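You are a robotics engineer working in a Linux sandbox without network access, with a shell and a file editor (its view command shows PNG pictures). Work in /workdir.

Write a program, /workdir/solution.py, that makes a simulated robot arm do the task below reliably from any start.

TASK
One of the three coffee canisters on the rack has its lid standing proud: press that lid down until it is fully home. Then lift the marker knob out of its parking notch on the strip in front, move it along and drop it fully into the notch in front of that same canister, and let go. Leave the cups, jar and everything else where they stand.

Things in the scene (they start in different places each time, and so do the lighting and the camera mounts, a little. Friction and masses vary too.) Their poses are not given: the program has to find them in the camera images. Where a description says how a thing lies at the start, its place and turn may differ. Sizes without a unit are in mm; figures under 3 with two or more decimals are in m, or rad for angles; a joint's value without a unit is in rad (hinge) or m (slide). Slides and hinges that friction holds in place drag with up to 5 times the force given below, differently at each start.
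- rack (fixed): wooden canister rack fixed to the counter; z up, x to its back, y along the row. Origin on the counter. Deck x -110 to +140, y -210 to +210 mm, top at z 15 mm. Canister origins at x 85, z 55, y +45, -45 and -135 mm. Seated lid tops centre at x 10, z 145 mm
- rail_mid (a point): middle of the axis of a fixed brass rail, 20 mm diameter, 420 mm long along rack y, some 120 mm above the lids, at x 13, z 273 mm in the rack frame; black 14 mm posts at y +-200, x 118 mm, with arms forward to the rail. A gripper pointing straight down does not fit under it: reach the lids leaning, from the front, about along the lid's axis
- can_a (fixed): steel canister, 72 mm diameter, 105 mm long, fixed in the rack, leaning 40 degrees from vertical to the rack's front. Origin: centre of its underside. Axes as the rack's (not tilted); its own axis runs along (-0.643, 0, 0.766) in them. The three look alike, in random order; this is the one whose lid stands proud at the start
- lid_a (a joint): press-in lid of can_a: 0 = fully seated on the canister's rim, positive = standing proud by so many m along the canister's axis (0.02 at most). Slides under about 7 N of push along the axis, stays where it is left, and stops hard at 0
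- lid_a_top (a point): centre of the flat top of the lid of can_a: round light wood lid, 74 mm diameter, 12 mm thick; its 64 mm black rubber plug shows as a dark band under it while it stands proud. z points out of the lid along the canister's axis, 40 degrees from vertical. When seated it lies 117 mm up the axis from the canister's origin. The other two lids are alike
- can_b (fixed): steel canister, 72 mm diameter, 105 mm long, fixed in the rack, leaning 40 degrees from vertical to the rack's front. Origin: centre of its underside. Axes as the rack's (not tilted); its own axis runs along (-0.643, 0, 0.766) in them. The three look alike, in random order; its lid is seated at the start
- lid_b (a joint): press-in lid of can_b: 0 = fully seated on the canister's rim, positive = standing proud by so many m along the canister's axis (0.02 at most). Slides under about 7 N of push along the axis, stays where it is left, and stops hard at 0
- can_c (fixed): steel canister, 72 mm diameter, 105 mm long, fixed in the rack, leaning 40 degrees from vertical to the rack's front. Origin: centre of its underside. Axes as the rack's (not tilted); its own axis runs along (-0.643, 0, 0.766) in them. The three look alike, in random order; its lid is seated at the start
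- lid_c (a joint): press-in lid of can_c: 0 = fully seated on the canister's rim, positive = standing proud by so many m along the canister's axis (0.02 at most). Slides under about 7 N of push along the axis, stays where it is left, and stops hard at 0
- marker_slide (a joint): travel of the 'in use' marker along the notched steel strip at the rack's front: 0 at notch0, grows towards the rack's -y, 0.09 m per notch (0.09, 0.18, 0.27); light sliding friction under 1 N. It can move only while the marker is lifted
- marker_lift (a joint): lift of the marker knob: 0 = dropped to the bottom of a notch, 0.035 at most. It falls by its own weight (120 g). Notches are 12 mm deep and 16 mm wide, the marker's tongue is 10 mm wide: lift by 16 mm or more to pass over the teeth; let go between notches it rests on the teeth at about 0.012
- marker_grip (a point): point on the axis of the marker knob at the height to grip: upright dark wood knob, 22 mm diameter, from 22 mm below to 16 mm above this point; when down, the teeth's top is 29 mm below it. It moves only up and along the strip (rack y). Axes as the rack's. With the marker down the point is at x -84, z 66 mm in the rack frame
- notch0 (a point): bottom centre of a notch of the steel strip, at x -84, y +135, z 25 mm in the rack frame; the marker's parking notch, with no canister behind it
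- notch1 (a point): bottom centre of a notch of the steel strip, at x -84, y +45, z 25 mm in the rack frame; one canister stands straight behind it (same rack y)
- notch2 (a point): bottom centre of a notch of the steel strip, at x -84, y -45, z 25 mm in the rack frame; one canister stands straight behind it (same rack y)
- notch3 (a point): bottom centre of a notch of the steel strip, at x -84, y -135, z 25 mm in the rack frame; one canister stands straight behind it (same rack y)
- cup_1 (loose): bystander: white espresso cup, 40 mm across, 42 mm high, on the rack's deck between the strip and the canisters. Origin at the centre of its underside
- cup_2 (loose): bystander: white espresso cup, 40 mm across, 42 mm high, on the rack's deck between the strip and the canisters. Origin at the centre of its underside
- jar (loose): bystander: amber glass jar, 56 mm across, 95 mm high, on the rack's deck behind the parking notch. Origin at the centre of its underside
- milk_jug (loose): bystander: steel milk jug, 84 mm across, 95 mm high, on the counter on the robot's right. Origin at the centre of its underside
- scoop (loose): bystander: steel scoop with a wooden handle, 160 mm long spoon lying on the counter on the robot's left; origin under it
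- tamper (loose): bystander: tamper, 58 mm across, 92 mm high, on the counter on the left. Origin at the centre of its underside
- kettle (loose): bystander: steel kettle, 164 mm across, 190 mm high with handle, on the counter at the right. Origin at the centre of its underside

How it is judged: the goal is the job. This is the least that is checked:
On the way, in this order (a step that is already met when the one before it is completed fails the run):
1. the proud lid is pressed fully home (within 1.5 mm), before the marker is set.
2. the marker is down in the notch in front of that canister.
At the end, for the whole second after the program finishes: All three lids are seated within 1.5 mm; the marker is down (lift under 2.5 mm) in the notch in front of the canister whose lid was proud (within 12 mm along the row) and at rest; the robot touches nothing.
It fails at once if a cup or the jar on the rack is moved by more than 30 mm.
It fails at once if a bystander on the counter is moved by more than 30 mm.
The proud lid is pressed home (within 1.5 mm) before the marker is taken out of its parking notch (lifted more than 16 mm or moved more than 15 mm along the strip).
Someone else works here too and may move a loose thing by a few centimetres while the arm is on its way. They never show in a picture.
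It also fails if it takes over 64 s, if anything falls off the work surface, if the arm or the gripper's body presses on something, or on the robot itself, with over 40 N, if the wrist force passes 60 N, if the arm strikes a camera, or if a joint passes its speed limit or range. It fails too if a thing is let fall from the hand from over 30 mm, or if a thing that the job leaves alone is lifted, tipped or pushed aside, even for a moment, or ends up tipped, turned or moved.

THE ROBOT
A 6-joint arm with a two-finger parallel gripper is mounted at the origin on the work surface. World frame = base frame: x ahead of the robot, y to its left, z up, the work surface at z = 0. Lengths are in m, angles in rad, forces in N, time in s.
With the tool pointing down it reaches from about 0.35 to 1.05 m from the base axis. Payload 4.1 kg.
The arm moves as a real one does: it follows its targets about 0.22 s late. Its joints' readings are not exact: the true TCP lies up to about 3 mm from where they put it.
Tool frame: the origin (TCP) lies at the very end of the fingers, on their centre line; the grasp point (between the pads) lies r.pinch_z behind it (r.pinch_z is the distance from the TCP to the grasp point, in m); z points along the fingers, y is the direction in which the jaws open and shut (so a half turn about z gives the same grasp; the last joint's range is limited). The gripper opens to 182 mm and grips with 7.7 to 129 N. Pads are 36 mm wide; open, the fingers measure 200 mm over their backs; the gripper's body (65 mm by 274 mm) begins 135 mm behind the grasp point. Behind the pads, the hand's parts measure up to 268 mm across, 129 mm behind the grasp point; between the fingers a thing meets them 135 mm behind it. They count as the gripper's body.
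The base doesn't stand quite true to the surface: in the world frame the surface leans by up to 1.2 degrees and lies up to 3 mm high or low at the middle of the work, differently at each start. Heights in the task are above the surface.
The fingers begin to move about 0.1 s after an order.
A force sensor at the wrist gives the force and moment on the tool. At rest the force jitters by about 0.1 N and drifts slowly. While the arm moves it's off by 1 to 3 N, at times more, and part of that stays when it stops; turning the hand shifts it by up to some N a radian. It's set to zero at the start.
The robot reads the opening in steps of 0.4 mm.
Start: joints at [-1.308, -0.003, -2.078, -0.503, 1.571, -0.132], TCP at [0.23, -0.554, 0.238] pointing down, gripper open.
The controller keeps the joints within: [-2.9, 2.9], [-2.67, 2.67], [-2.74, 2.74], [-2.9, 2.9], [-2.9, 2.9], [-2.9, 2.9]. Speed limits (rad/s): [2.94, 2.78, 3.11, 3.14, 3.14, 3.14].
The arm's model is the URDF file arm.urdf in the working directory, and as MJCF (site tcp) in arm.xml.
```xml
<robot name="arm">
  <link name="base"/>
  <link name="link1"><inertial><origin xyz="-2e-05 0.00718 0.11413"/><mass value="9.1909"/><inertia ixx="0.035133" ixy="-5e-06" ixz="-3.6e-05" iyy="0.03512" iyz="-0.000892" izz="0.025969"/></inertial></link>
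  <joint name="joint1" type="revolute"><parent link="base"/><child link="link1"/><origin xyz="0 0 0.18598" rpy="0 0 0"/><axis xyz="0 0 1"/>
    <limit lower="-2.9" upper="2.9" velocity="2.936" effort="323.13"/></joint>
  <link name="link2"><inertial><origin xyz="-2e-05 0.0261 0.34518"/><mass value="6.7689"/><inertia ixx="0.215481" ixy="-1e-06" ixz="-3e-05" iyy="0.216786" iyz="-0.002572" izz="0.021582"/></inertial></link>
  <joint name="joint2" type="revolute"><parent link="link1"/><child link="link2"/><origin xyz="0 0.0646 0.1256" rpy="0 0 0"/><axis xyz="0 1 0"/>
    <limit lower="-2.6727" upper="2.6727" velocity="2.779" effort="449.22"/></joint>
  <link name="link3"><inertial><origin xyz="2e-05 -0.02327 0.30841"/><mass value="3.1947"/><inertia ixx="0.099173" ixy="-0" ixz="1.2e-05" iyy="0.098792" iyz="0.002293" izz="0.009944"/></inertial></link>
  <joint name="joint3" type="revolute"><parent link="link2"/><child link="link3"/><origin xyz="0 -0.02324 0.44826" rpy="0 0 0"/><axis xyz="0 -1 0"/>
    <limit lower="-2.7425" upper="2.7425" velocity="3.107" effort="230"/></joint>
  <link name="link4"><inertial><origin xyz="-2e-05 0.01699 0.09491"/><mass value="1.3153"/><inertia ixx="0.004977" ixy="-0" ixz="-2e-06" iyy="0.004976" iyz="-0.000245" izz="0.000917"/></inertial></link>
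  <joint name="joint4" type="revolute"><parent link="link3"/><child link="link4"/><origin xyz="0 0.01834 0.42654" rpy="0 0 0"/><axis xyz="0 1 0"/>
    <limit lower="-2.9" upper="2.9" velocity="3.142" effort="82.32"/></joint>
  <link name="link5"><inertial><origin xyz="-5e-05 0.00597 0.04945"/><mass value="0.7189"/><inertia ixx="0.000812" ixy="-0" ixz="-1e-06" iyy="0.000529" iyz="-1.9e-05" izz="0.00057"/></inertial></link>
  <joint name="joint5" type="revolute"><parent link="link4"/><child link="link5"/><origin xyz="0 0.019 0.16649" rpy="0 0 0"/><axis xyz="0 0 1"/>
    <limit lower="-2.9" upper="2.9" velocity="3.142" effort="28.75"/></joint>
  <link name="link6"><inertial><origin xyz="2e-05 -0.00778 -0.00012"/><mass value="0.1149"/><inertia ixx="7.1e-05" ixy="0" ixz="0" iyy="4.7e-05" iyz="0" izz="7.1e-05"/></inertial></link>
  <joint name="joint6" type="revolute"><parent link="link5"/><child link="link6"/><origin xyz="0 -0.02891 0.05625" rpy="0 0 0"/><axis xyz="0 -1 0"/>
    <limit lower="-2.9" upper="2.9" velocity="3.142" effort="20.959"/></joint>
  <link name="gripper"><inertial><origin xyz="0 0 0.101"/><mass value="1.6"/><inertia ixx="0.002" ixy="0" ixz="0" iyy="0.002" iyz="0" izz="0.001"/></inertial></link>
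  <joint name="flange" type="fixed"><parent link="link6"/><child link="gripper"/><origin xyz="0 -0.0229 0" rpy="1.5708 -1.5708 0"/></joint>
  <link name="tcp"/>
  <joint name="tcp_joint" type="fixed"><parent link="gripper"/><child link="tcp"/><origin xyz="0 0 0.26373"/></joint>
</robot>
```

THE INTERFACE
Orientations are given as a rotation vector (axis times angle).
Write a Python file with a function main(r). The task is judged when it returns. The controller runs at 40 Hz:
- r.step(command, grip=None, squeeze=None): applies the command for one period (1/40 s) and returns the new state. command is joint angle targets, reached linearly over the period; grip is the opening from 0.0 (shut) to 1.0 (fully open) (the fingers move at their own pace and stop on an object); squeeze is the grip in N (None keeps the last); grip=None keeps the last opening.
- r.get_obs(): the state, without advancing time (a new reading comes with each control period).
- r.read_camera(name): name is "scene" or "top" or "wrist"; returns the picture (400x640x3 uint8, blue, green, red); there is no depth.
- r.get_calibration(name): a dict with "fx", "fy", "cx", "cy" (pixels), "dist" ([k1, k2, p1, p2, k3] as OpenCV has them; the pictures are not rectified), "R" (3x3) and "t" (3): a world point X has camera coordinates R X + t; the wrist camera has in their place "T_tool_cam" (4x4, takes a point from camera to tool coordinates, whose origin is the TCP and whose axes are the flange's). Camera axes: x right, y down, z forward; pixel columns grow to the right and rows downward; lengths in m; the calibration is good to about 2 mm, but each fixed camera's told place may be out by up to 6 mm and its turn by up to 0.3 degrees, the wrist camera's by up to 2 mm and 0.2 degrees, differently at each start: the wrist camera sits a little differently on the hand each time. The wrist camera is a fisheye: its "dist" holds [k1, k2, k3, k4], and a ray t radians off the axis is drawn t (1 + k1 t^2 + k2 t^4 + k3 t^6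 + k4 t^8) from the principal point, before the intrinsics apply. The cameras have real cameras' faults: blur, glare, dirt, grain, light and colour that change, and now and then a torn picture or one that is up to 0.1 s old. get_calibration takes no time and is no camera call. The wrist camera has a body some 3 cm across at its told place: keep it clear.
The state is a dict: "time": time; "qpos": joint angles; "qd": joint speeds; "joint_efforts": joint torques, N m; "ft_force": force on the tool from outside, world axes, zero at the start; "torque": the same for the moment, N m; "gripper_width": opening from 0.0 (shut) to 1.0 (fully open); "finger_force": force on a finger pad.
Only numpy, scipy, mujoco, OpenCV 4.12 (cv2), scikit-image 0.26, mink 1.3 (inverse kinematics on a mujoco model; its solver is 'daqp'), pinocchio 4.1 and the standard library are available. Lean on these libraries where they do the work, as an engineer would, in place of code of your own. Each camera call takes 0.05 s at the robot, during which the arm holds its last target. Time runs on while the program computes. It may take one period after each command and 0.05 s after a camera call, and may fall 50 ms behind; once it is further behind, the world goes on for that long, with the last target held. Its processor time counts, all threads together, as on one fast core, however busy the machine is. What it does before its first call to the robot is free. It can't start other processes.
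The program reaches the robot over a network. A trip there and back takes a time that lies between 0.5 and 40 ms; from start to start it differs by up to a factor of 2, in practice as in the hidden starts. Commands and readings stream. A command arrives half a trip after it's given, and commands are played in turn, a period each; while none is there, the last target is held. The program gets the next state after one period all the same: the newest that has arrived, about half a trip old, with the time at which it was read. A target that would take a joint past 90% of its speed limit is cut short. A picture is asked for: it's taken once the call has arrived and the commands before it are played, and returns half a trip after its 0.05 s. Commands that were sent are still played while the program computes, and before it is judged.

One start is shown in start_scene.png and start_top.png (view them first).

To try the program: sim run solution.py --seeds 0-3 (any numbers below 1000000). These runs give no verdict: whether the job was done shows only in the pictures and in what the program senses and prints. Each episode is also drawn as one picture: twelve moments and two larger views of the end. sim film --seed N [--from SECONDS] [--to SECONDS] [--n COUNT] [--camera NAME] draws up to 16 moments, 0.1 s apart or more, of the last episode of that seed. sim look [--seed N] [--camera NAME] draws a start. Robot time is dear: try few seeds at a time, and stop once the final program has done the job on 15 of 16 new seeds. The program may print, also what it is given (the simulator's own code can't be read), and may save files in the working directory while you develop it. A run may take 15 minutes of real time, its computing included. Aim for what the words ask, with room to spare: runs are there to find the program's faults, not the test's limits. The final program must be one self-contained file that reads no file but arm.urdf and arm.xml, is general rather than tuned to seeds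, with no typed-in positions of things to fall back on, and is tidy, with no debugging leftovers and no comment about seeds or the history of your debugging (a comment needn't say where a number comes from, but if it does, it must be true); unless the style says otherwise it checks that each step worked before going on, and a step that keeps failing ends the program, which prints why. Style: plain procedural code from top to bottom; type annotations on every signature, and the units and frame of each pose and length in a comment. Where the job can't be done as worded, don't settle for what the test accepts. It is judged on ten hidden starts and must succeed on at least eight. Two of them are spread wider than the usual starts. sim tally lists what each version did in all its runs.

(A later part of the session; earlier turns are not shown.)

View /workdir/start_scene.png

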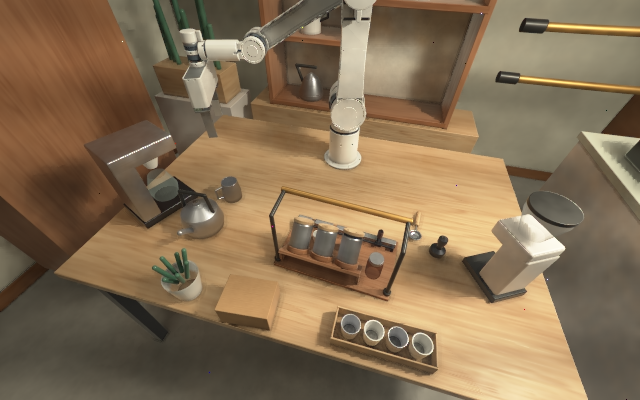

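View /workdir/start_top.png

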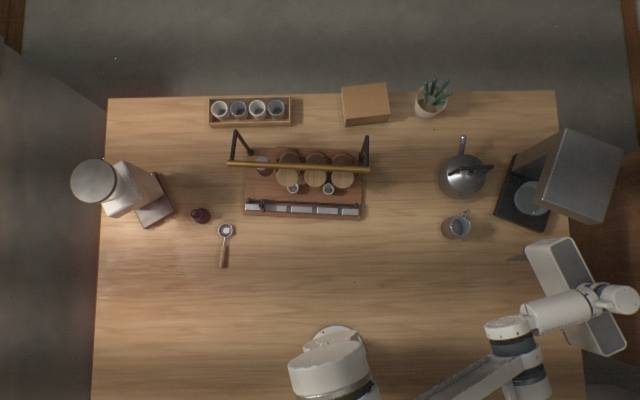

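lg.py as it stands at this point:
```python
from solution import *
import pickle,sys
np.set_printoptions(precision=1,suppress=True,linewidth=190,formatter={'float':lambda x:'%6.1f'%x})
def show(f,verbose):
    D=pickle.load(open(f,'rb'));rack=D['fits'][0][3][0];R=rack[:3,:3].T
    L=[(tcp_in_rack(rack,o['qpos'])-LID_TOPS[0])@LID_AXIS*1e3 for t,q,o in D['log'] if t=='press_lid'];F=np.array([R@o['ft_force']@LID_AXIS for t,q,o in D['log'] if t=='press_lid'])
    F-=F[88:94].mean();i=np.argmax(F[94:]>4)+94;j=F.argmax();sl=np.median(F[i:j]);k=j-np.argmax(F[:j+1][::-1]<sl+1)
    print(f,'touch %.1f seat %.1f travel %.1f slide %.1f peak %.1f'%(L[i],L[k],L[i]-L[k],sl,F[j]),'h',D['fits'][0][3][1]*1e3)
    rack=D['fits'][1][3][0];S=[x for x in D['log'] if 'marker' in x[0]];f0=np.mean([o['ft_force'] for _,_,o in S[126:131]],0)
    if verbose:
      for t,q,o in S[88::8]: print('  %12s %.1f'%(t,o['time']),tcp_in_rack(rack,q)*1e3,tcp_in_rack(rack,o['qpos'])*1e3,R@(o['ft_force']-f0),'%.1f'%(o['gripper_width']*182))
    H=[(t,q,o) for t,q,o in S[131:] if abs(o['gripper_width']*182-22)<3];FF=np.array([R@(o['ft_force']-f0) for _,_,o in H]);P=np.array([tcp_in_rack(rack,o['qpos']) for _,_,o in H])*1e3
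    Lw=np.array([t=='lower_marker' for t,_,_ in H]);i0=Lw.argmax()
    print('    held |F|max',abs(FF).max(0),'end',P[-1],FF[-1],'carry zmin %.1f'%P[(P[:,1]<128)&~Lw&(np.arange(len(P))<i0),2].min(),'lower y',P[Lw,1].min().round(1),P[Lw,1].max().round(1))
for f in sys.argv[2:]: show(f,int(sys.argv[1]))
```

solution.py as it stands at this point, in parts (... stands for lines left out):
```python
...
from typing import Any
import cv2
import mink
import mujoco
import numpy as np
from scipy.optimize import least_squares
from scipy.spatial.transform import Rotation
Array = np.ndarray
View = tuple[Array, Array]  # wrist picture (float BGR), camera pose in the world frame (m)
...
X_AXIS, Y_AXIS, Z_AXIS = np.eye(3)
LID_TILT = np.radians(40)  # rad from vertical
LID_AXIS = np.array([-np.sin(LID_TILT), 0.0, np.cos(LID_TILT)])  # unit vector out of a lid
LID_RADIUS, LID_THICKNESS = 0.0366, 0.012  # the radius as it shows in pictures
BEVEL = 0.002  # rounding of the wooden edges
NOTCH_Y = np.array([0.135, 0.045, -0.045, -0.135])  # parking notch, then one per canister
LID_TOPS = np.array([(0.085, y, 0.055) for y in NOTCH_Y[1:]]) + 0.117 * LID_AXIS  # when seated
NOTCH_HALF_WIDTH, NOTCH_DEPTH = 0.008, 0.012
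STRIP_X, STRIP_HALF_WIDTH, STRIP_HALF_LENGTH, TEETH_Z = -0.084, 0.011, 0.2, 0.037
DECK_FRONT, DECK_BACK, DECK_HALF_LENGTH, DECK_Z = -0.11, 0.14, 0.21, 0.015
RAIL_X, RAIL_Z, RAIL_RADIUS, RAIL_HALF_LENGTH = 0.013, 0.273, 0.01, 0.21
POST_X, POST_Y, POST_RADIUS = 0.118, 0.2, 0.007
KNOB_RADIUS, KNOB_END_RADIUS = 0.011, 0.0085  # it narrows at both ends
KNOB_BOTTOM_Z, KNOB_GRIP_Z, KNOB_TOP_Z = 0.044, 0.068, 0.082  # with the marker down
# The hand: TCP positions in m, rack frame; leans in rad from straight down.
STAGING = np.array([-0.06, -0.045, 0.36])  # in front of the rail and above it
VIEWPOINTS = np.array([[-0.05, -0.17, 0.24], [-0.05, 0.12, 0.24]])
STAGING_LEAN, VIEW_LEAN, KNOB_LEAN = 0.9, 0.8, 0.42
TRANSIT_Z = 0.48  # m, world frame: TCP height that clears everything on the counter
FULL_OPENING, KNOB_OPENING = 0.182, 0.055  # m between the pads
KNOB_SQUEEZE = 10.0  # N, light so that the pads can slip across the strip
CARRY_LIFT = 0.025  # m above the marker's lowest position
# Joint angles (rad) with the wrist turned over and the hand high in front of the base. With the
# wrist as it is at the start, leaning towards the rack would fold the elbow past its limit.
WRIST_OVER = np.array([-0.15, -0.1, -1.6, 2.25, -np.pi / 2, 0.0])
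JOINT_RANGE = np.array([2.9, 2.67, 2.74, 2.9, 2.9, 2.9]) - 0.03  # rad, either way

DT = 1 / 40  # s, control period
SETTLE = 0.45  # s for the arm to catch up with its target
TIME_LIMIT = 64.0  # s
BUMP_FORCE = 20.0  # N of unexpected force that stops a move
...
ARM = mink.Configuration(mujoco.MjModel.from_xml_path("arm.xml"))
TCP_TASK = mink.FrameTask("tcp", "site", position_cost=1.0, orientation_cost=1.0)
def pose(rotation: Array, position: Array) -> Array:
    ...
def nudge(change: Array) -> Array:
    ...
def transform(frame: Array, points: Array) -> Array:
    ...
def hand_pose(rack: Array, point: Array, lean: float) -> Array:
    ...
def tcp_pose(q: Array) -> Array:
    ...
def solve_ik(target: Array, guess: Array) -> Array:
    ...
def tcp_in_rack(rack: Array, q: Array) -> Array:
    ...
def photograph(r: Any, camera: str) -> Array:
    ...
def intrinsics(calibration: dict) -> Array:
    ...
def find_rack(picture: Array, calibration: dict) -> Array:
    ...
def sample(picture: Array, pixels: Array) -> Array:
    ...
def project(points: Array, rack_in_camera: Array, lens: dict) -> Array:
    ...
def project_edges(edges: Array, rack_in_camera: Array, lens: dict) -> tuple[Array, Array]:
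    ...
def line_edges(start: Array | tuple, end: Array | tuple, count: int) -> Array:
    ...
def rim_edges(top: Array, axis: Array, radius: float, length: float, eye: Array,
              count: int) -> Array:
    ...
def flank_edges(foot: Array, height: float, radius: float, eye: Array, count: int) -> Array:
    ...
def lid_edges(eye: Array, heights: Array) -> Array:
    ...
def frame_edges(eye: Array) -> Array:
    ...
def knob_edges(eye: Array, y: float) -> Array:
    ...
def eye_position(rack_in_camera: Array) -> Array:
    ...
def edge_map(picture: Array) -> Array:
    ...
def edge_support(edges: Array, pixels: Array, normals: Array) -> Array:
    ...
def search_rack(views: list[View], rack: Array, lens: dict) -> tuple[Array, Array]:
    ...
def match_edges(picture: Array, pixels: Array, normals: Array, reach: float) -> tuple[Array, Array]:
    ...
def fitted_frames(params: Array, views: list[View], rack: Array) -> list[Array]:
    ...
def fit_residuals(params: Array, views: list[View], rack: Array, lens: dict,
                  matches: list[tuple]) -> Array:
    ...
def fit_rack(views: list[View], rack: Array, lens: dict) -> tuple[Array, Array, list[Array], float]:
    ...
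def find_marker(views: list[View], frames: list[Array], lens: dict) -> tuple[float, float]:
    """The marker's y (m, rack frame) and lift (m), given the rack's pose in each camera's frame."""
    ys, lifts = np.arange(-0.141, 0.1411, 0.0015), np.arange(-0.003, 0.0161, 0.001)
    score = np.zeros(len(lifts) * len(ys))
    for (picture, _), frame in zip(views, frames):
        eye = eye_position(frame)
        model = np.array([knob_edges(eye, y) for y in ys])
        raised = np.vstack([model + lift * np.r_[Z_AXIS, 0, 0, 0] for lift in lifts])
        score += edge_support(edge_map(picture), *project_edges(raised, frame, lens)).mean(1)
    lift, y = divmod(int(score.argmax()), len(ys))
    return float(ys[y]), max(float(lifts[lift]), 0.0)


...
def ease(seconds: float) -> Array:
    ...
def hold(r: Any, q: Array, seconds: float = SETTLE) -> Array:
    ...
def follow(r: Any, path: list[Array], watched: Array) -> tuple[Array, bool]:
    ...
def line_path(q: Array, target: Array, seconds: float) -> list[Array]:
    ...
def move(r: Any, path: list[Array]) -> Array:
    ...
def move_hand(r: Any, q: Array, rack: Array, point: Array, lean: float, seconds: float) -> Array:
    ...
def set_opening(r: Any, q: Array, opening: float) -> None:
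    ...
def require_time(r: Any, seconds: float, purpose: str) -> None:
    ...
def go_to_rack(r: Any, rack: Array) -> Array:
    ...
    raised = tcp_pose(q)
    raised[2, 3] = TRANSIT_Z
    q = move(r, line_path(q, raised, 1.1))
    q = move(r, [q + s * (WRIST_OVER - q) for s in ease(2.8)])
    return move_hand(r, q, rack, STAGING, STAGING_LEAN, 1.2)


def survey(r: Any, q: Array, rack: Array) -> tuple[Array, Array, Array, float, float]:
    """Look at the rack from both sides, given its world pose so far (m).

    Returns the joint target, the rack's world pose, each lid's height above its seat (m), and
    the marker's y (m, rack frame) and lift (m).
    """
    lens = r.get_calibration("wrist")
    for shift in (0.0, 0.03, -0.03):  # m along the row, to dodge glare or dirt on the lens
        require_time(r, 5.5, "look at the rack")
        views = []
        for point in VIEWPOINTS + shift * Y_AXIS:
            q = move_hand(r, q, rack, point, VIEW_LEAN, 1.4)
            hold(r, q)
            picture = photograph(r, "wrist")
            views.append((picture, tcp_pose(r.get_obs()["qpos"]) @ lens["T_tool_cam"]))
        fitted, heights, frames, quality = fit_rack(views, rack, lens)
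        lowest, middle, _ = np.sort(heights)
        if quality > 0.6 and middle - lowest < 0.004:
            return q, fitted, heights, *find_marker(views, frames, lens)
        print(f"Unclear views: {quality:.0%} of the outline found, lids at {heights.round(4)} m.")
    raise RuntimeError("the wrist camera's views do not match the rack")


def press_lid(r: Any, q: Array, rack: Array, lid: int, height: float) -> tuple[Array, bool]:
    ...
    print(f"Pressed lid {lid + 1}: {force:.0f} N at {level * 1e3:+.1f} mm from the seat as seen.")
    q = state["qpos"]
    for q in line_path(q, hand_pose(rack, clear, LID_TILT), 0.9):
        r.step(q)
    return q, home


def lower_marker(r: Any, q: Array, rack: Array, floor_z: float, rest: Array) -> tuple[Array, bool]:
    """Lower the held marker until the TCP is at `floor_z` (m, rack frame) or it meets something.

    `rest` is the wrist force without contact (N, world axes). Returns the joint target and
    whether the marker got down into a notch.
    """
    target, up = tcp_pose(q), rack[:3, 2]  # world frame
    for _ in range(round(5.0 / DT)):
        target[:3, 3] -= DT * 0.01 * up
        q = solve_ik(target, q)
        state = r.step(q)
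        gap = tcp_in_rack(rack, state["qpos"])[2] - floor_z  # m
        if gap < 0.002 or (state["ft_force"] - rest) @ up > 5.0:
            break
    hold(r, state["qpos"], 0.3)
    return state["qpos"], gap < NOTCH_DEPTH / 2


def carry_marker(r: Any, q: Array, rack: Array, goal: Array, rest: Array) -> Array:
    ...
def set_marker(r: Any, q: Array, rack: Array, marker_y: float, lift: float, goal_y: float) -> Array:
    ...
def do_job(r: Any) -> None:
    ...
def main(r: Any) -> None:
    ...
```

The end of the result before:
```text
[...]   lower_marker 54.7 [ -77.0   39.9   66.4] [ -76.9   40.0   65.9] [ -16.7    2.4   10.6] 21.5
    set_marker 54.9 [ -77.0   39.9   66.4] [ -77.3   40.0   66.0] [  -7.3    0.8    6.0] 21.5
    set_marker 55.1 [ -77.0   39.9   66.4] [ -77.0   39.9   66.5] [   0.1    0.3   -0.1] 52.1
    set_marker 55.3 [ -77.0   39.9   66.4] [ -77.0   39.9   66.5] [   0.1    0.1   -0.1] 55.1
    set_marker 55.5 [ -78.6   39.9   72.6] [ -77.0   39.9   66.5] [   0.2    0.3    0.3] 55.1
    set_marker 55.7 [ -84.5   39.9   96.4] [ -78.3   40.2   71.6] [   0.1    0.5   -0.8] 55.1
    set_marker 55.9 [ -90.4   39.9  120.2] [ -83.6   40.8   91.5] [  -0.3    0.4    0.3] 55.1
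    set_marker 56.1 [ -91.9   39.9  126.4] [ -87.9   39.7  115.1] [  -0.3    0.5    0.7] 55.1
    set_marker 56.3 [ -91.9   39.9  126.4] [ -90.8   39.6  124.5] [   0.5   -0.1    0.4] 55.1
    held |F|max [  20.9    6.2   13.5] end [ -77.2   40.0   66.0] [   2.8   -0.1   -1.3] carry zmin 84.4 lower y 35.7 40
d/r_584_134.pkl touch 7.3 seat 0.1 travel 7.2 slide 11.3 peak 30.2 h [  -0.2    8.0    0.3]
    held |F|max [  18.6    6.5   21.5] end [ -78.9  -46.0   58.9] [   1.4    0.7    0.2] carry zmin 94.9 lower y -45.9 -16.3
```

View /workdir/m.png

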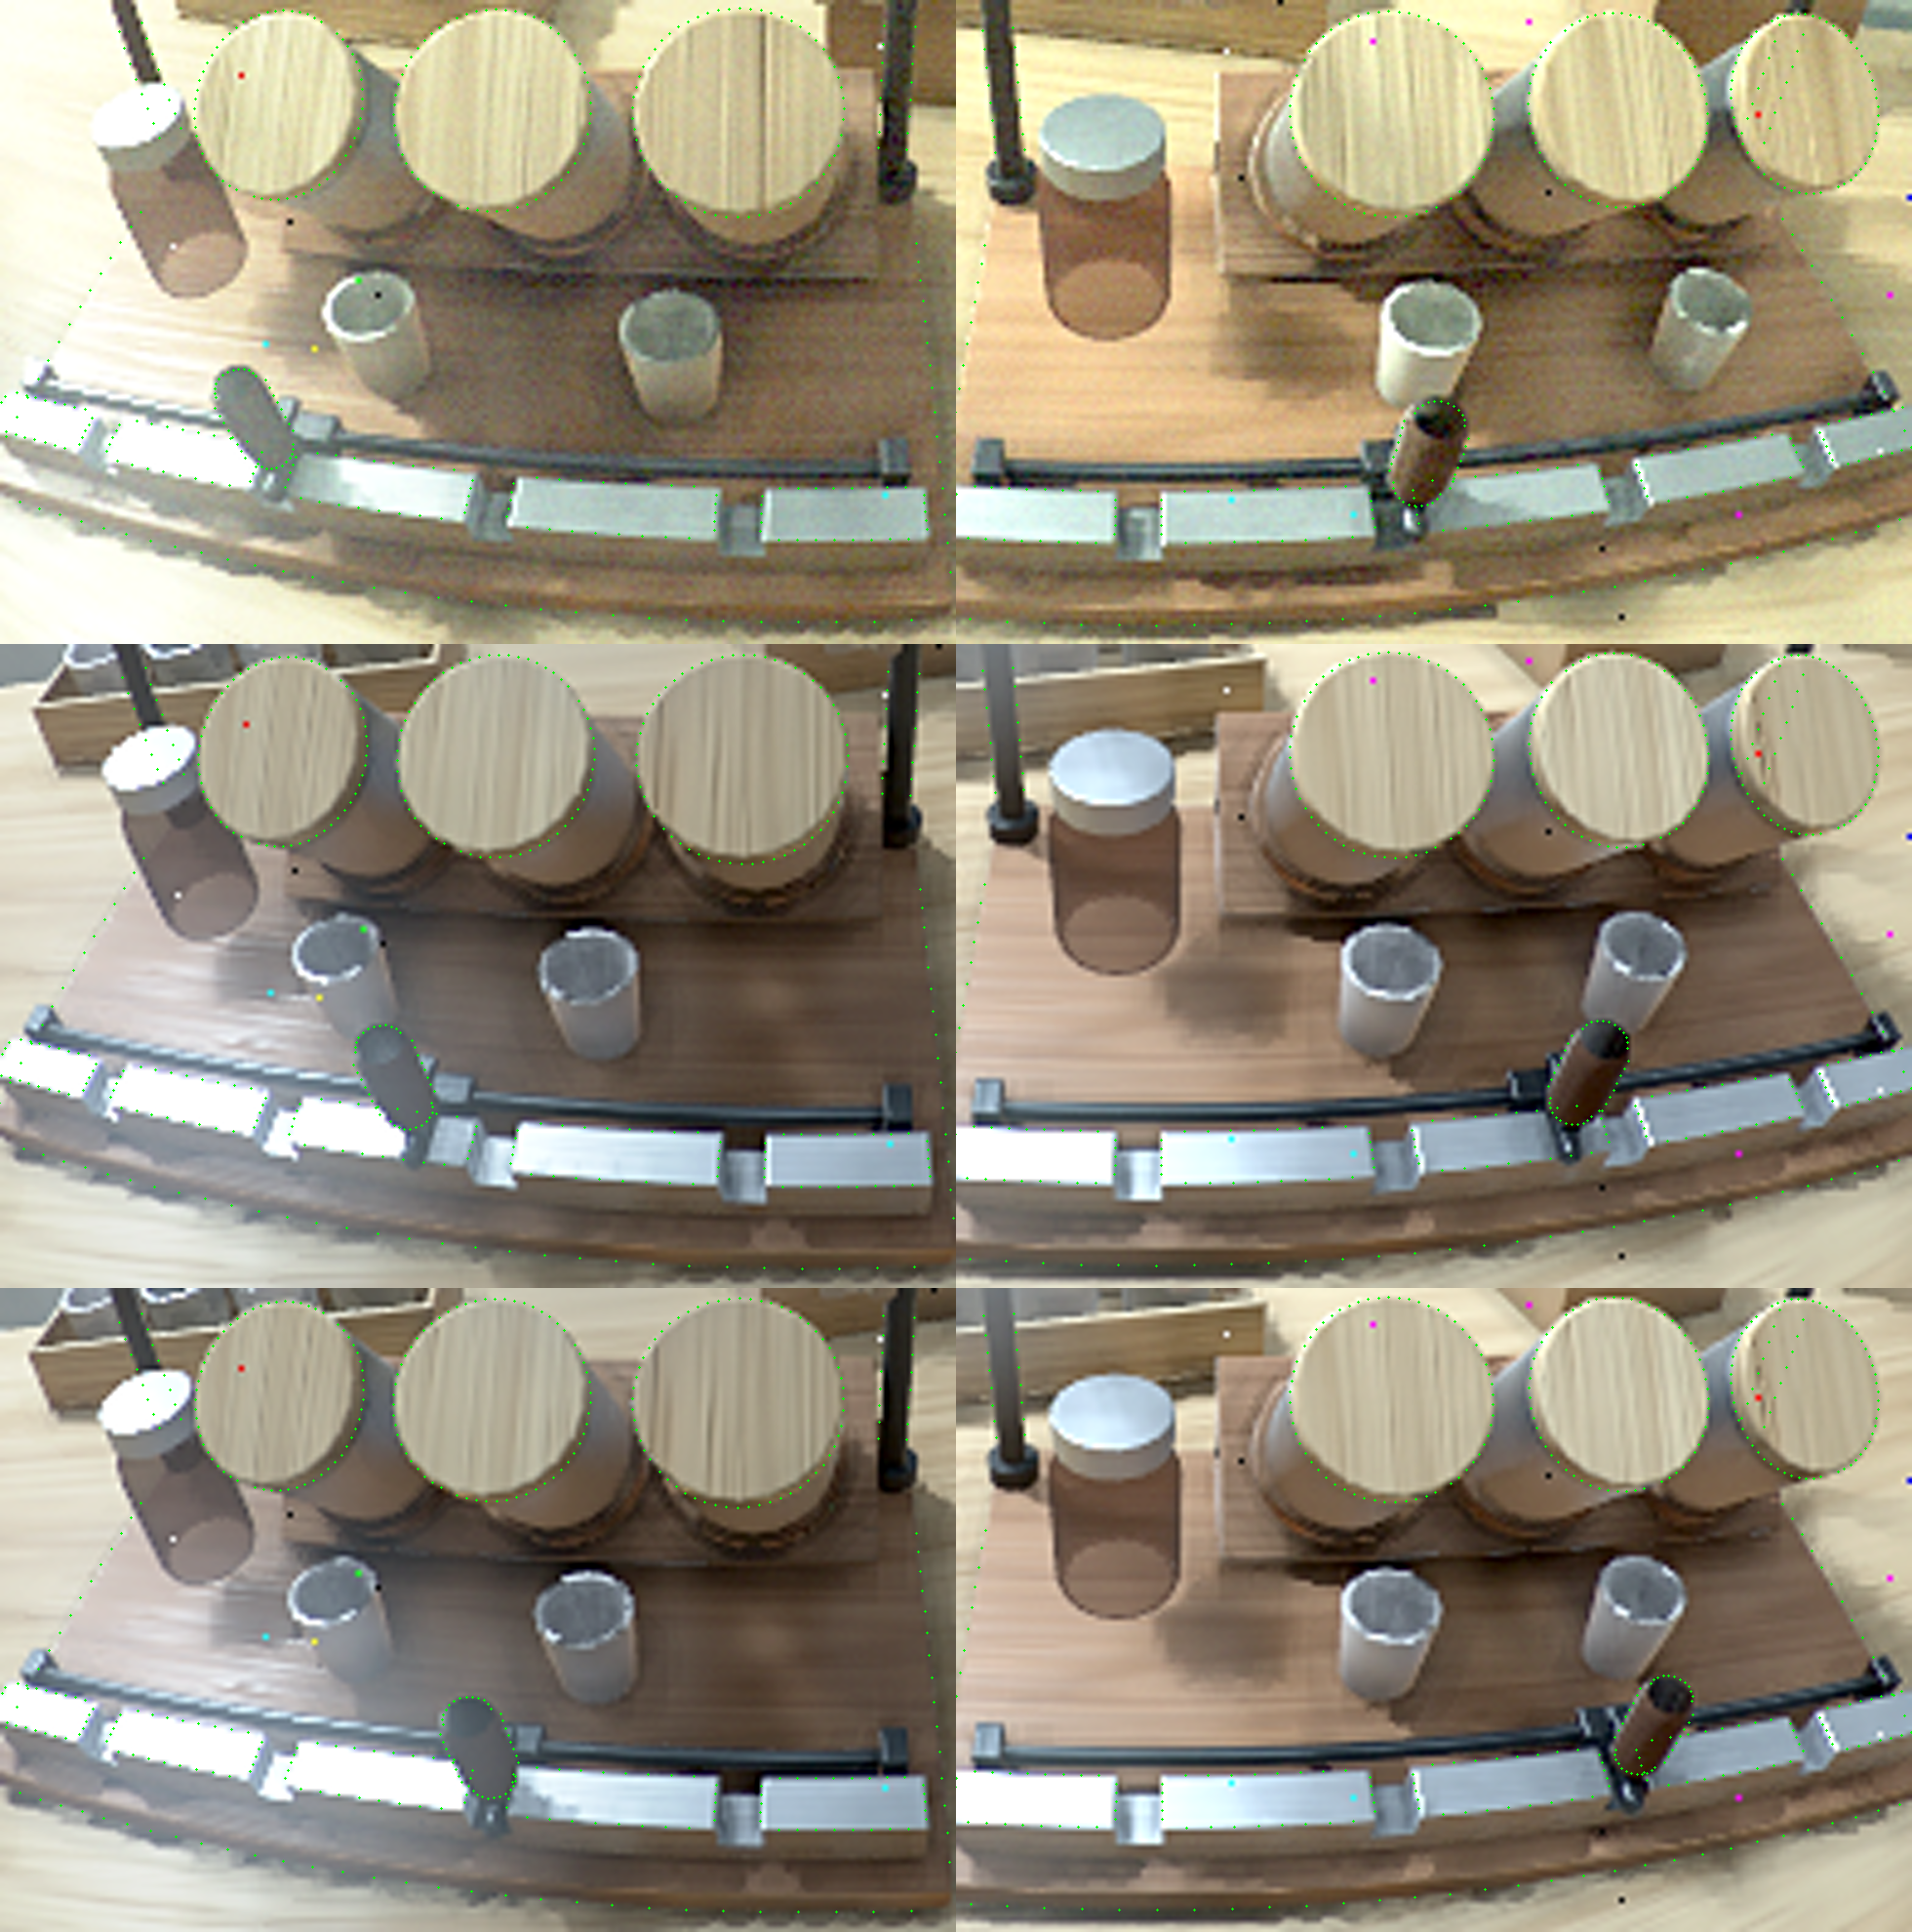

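```bash
cd /workdir; python3 - <<'E'
s=open('solution.py').read()
a=s.index("def lower_marker");b=s.index("def main")
s=s[:a]+'''def align_along_row(r: Any, q: Array, rack: Array, y: float) -> Array:
    """Bring the TCP to `y` (m, rack frame), aiming past it for as long as the joints stick."""
    aim = tcp_in_rack(rack, q)  # m, rack frame
    for _ in range(5):
        hold(r, q)
        error = y - tcp_in_rack(rack, r.get_obs()["qpos"])[1]  # m
        if abs(error) < 0.001:
            break
        aim[1] += np.clip(error, -0.004, 0.004)
        q = solve_ik(hand_pose(rack, aim, KNOB_LEAN), q)
    aim[1] = y
    return solve_ik(hand_pose(rack, aim, KNOB_LEAN), q)


def lower_marker(r: Any, q: Array, rack: Array, floor_z: float, rest: Array) -> Array:
    """Lower the held marker until the TCP is at `floor_z` (m, rack frame) or it meets something.

    `rest` is the wrist force without contact (N, world axes). Returns the joint target.
    """
    target, up = tcp_pose(q), rack[:3, 2]  # world frame
    for _ in range(round(4.5 / DT)):
        target[:3, 3] -= DT * 0.01 * up
        q = solve_ik(target, q)
        state = r.step(q)
        gap = tcp_in_rack(rack, state["qpos"])[2] - floor_z  # m
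        if gap < 0.002 or (state["ft_force"] - rest) @ up > 5.0:
            break
    if gap > NOTCH_DEPTH / 3:
        print(f"The marker came to rest {gap * 1e3:.0f} mm above the bottom of a notch.")
    hold(r, state["qpos"], 0.3)
    return state["qpos"]


def carry_marker(r: Any, q: Array, rack: Array, goal: Array, rest: Array) -> Array:
    """Lift the held marker, take it along and lower it until the TCP is at `goal` (m, rack frame).

    `rest` is the wrist force without contact (N, world axes). Returns the joint target.
    """
    along, up = rack[:3, 1], rack[:3, 2]  # world frame
    here = np.r_[tcp_in_rack(rack, q)[:2], goal[2] + CARRY_LIFT]  # m, rack frame
    q, clear = follow(r, line_path(q, hand_pose(rack, here, KNOB_LEAN), 1.0), up[None])
    hold(r, q)
    clear = clear and tcp_in_rack(rack, r.get_obs()["qpos"])[2] > goal[2] + PASSING_LIFT
    if clear:
        over_goal = hand_pose(rack, goal + CARRY_LIFT * Z_AXIS, KNOB_LEAN)
        q, clear = follow(r, line_path(q, over_goal, 1.0 + 7 * abs(goal[1] - here[1])), along[None])
    if clear:
        q = align_along_row(r, q, rack, goal[1])
    else:
        print("The marker stuck on the way; setting it down.")
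    return lower_marker(r, q, rack, goal[2], rest)


def set_marker(r: Any, q: Array, rack: Array, start_y: float, lift: float,
               goal_y: float) -> tuple[Array, float]:
    """Grasp the marker at `start_y` and `lift` and put it down at `goal_y` (m, rack frame).

    Returns the joint target and the TCP's y where it let go (m, rack frame).
    """
    # TCP (m, rack frame) that has the pads on the knob with the marker down at y = 0.
    fingers = np.array([np.sin(KNOB_LEAN), 0, -np.cos(KNOB_LEAN)])
    down = np.array([STRIP_X, 0, KNOB_GRIP_Z]) + r.pinch_z * fingers
    above = np.array([-0.015, 0, 0.06])  # m, rack frame, from the knob to a clear place over it
    grasp = down + (0, start_y, lift)
    set_opening(r, q, KNOB_OPENING)
    q = move_hand(r, q, rack, grasp + above, KNOB_LEAN, 1.2 + 2 * (NOTCH_Y[0] - start_y))
    # The joints stick when they reverse; coming from just below gets that over with before the grasp.
    q = move_hand(r, q, rack, grasp - 0.005 * Z_AXIS, KNOB_LEAN, 1.0)
    q = move_hand(r, q, rack, grasp, KNOB_LEAN, 0.2)
    rest = hold(r, q, 0.9)
    set_opening(r, q, 0.0)
    hold(r, q, 0.6)
    width = r.get_obs()["gripper_width"] * FULL_OPENING  # m
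    if abs(width - 2 * KNOB_RADIUS) < 0.004:
        q = carry_marker(r, q, rack, down + goal_y * Y_AXIS, rest)
    else:
        print(f"Missed the knob: the fingers stopped {width * 1e3:.0f} mm apart.")
    release = tcp_in_rack(rack, q)
    set_opening(r, q, KNOB_OPENING)
    hold(r, q, 0.5)
    q = move_hand(r, q, rack, release + above, KNOB_LEAN, 0.8)
    hold(r, q, 0.2)
    set_opening(r, q, 0.0)
    return q, release[1]


def do_job(r: Any) -> None:
    """The whole job; raises RuntimeError with the reason if a step keeps failing."""
    rack = find_rack(photograph(r, "top"), r.get_calibration("top"))  # world pose, m
    q = go_to_rack(r, rack)
    q, rack, heights, _ = survey(r, q, rack)
    lid = int(heights.argmax())
    if heights[lid] < 0.004:
        raise RuntimeError("no lid stands clearly proud")

    for _ in range(2):
        q, home = press_lid(r, q, rack, lid, heights[lid])
        q, rack, heights, _ = survey(r, q, rack)
        if home and heights[lid] < 0.0025:
            break
    else:
        raise RuntimeError("the lid does not go home")

    # The parked marker can yield only towards the other notches, so the first grasp errs that way.
    notch_y = NOTCH_Y[lid + 1]  # m, rack frame, as are the hand's places below
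    hand_y, lift, goal_y = NOTCH_Y[0] - 0.0015, 0.0, notch_y
    for _ in range(2):
        require_time(r, 13.5, "set the marker")
        q, hand_y = set_marker(r, q, rack, hand_y, lift, goal_y)
        q, rack, heights, (marker_y, lift) = survey(r, q, rack)
        if abs(marker_y - notch_y) < NOTCH_HALF_WIDTH and lift < NOTCH_DEPTH / 3:
            print(f"Done: lid {lid + 1} is home and the marker is down in notch {lid + 1}.")
            return
        goal_y = hand_y + notch_y - marker_y
    raise RuntimeError("the marker does not go into its notch")


'''+s[b:]
def rep(a,b):
    global s
    assert s.count(a)==1,a
    s=s.replace(a,b)
rep("CARRY_LIFT = 0.025  # m above the marker's lowest position","PASSING_LIFT, CARRY_LIFT = 0.016, 0.025  # m of marker lift: least that clears the teeth, and aimed for")
rep("-> tuple[Array, Array, Array, float, float]:","-> tuple[Array, Array, Array, tuple[float, float]]:")
rep('''        if quality > 0.6 and middle - lowest < 0.004:
            return q, fitted, heights, *find_marker(views, frames, lens)
''','''        if quality > 0.55 and middle - lowest < 0.004:
            marker_y, lift = find_marker(views, frames, lens)
            print(f"Seen (mm): lids {(heights * 1e3).round(1)} proud, "
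                  f"marker at y {marker_y * 1e3:.0f} and {lift * 1e3:.0f} up.")
            return q, fitted, heights, (marker_y, lift)
''')
rep("np.arange(-0.141, 0.1411, 0.0015)","np.arange(-0.141, 0.1411, 0.001)")
open('solution.py','w').write(s)
E
mv d/r_* old/
cat > f1.py <<'E'
_sm=set_marker;_n=[0]
def set_marker(r,q,rack,a,l,g):
    _n[0]+=1
    q,y=_sm(r,q,rack,a-.005*(_n[0]>1),l,g-.005);return q,y+.005
E
cat solution.py f1.py wrap.py > dev1.py; sim run dev1.py --seeds 35;python3 lg.py 1 d/r_576* | cut -c1-120 | tail -n 52
```

```text
seed 35: ran (57.83 s, 2.31 s of it while the program computed)
  peaks (forces smoothed over 0.04 s; joint_speed as a share of its limit): {'wrist_N': 32.37, 'joint_speed': 0.66}
  printed:
       fit [578.4  81.6  -0.6] [ 8.  -0.4  0.4] 0.76 10.2
    Seen (mm): lids [ 8.  -0.4  0.4] proud, marker at y 135 and 0 up.
    Pressed lid 1: 25 N at +2.2 mm from the seat as seen.
       fit [578.4  81.6  -0.6] [ 0.1  0.1 -0. ] 0.76 22.9
    Seen (mm): lids [ 0.1  0.1 -0. ] proud, marker at y 133 and 0 up.
    The marker came to rest 9 mm above the bottom of a notch.
       fit [578.3  81.7  -0.8] [-0.3  0.3  0.8] 0.76 39.5
    Seen (mm): lids [-0.3  0.3  0.8] proud, marker at y 40 and 8 up.
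       fit [ 5.782e+02  8.170e+01 -4.000e-01] [ 0.2 -0.1  0.1] 0.77 56.3
    Seen (mm): lids [ 0.2 -0.1  0.1] proud, marker at y 44 and 0 up.
    Done: lid 1 is home and the marker is down in notch 1.
    d/r_576_78.pkl
seed 35 drawn, picture: /workdir/pics/film_14_35.png
1 run
    set_marker 41.8 [ -81.7   39.9   71.1] [ -85.1   38.6   99.3] [  -0.0    0.3    0.5] 55.1
    set_marker 42.0 [ -79.4   40.0   61.0] [ -80.6   37.8   77.4] [  -0.4    0.2   -0.0] 55.1
    set_marker 42.2 [ -79.3   40.0   63.0] [ -79.7   37.7   64.2] [   0.1   -0.4   -0.3] 55.1
    set_marker 42.4 [ -79.2   40.0   65.5] [ -79.4   39.8   62.4] [   0.0   -0.1    0.0] 55.1
    set_marker 42.6 [ -79.2   40.0   65.5] [ -79.5   40.8   62.4] [   0.2    0.2    0.2] 55.1
    set_marker 42.8 [ -79.2   40.0   65.5] [ -80.3   40.4   63.1] [  -0.0    0.4    0.0] 55.1
    set_marker 43.0 [ -79.2   40.0   65.5] [ -80.5   40.3   64.5] [   0.1    0.3   -0.2] 55.1
    set_marker 43.2 [ -79.2   40.0   65.5] [ -80.7   40.2   64.7] [  -0.0    0.2    0.2] 55.1
    set_marker 43.4 [ -79.2   40.0   65.5] [ -80.7   40.2   64.8] [  -0.2    0.1    0.2] 46.5
    set_marker 43.6 [ -79.2   40.0   65.5] [ -79.9   40.1   65.3] [  -2.4    0.0   -1.1] 21.5
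    set_marker 43.8 [ -79.2   40.0   65.5] [ -79.8   40.1   65.4] [  -3.6   -0.2   -0.9] 21.5
    set_marker 44.0 [ -79.2   40.0   66.2] [ -79.8   40.1   65.4] [  -4.8    0.4   -1.0] 21.5
    set_marker 44.2 [ -79.2   39.9   70.2] [ -79.8   40.1   66.0] [  -4.6    0.1   -1.4] 21.5
    set_marker 44.4 [ -79.2   39.9   76.3] [ -79.7   40.0   69.4] [  -5.4   -0.5   -1.4] 21.5
    set_marker 44.6 [ -79.2   39.9   81.1] [ -79.6   40.0   75.0] [  -5.6   -1.3   -0.9] 21.5
    set_marker 44.8 [ -79.2   39.9   82.5] [ -79.5   39.9   80.0] [  -5.3    0.8   -1.1] 21.5
    set_marker 45.0 [ -79.2   39.9   82.5] [ -79.5   39.9   82.2] [  -5.4    0.1   -1.2] 21.5
    set_marker 45.2 [ -79.2   39.9   82.5] [ -79.5   39.9   82.6] [  -5.3    0.0   -1.0] 21.5
    set_marker 45.4 [ -79.2   40.0   82.5] [ -79.5   39.9   82.7] [  -5.2    0.1   -1.3] 21.5
    set_marker 45.6 [ -79.2   40.9   82.5] [ -79.5   39.9   82.7] [  -5.2    0.1   -1.3] 21.5
    set_marker 45.8 [ -79.2   42.5   82.5] [ -79.5   40.0   82.7] [  -4.9   -1.1   -1.1] 21.5
    set_marker 46.0 [ -79.2   44.2   82.5] [ -79.5   41.3   82.7] [  -4.9   -1.6   -1.0] 21.5
    set_marker 46.2 [ -79.2   44.9   82.5] [ -79.5   42.9   82.7] [  -4.9   -2.1   -1.5] 21.5
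    set_marker 46.4 [ -79.2   44.9   82.5] [ -79.6   43.9   82.8] [  -5.0   -1.9   -1.0] 21.5
    set_marker 46.6 [ -79.2   44.9   82.5] [ -79.6   44.1   82.8] [  -5.0   -2.1   -1.4] 21.5
  lower_marker 46.8 [ -79.2   44.9   82.0] [ -79.6   44.1   82.8] [  -5.0   -1.6   -1.0] 21.5
  lower_marker 47.0 [ -79.2   44.9   80.0] [ -79.6   44.1   82.8] [  -5.0   -2.0   -1.1] 21.5
  lower_marker 47.2 [ -79.2   44.9   78.0] [ -79.6   44.2   82.8] [  -5.1   -1.8   -1.2] 21.5
  lower_marker 47.4 [ -79.2   44.9   76.0] [ -79.6   44.2   82.8] [  -5.0   -2.0   -1.5] 21.5
  lower_marker 47.6 [ -79.2   44.9   74.0] [ -79.1   44.1   82.6] [ -11.4   -1.5   -0.5] 21.5
  lower_marker 47.8 [ -79.2   44.9   72.0] [ -78.8   44.1   81.0] [ -15.6   -1.1   -0.8] 21.5
  lower_marker 48.0 [ -79.2   44.9   70.0] [ -78.4   44.1   79.4] [ -18.5   -0.2   -0.8] 21.5
  lower_marker 48.2 [ -79.2   44.9   68.0] [ -77.8   44.1   77.8] [ -20.4    0.8   -0.9] 21.5
  lower_marker 48.4 [ -79.2   44.9   66.0] [ -77.6   44.1   75.7] [ -18.7    0.5   -1.1] 21.9
  lower_marker 48.6 [ -79.3   45.0   64.0] [ -77.7   44.1   73.7] [ -19.1    0.5   -0.5] 21.9
  lower_marker 48.8 [ -79.3   45.0   62.0] [ -77.7   44.1   71.6] [ -19.1    0.9   -0.6] 21.9
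  lower_marker 49.0 [ -79.3   45.0   60.0] [ -77.7   44.1   69.6] [ -19.4    1.3   -0.4] 21.9
  lower_marker 49.2 [ -79.3   45.0   58.0] [ -77.8   44.1   67.6] [ -19.4    1.2   -0.8] 21.9
  lower_marker 49.4 [ -79.3   45.0   56.0] [ -77.8   44.1   65.6] [ -19.6    1.5   -0.9] 21.9
  lower_marker 49.6 [ -79.3   45.0   54.0] [ -77.9   44.1   63.5] [ -20.0    1.5   -0.6] 21.9
  lower_marker 49.8 [ -79.3   45.0   52.0] [ -77.9   44.1   61.5] [ -19.5    2.1   -0.7] 21.9
  lower_marker 50.0 [ -79.3   45.0   50.0] [ -77.9   44.1   59.5] [ -20.1    2.5   -0.8] 21.9
  lower_marker 50.2 [ -78.0   44.1   59.2] [ -78.0   44.1   58.3] [ -19.5    2.1   -0.6] 21.9
    set_marker 50.4 [ -78.0   44.1   59.2] [ -78.4   44.2   58.4] [  -9.6    0.5   -1.2] 21.5
    set_marker 50.6 [ -78.0   44.1   59.2] [ -77.4   44.0   59.6] [  -0.0    0.2    0.4] 46.5
    set_marker 50.8 [ -78.0   44.1   59.2] [ -77.3   44.0   59.7] [   0.1   -0.3    0.1] 54.8
    set_marker 51.0 [ -78.7   44.1   62.2] [ -77.3   44.0   59.7] [   0.0    0.1    0.2] 55.1
    set_marker 51.2 [ -83.7   44.1   82.3] [ -78.1   44.1   61.9] [   0.3    0.2   -0.7] 55.1
    set_marker 51.4 [ -90.2   44.1  108.5] [ -82.1   44.8   78.7] [   0.1   -0.2   -0.9] 55.1
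    set_marker 51.6 [ -92.8   44.0  119.1] [ -88.4   45.9  102.9] [   0.0   -0.1    0.5] 55.1
    set_marker 51.8 [ -92.8   44.0  119.3] [ -92.8   45.1  115.7] [  -0.3    0.3    0.3] 55.1
    held |F|max [  20.6    6.8   11.2] end [ -78.3   44.2   58.7] [   2.5    0.5   -0.7] carry zmin 84.2 lower y 39.9 44
```

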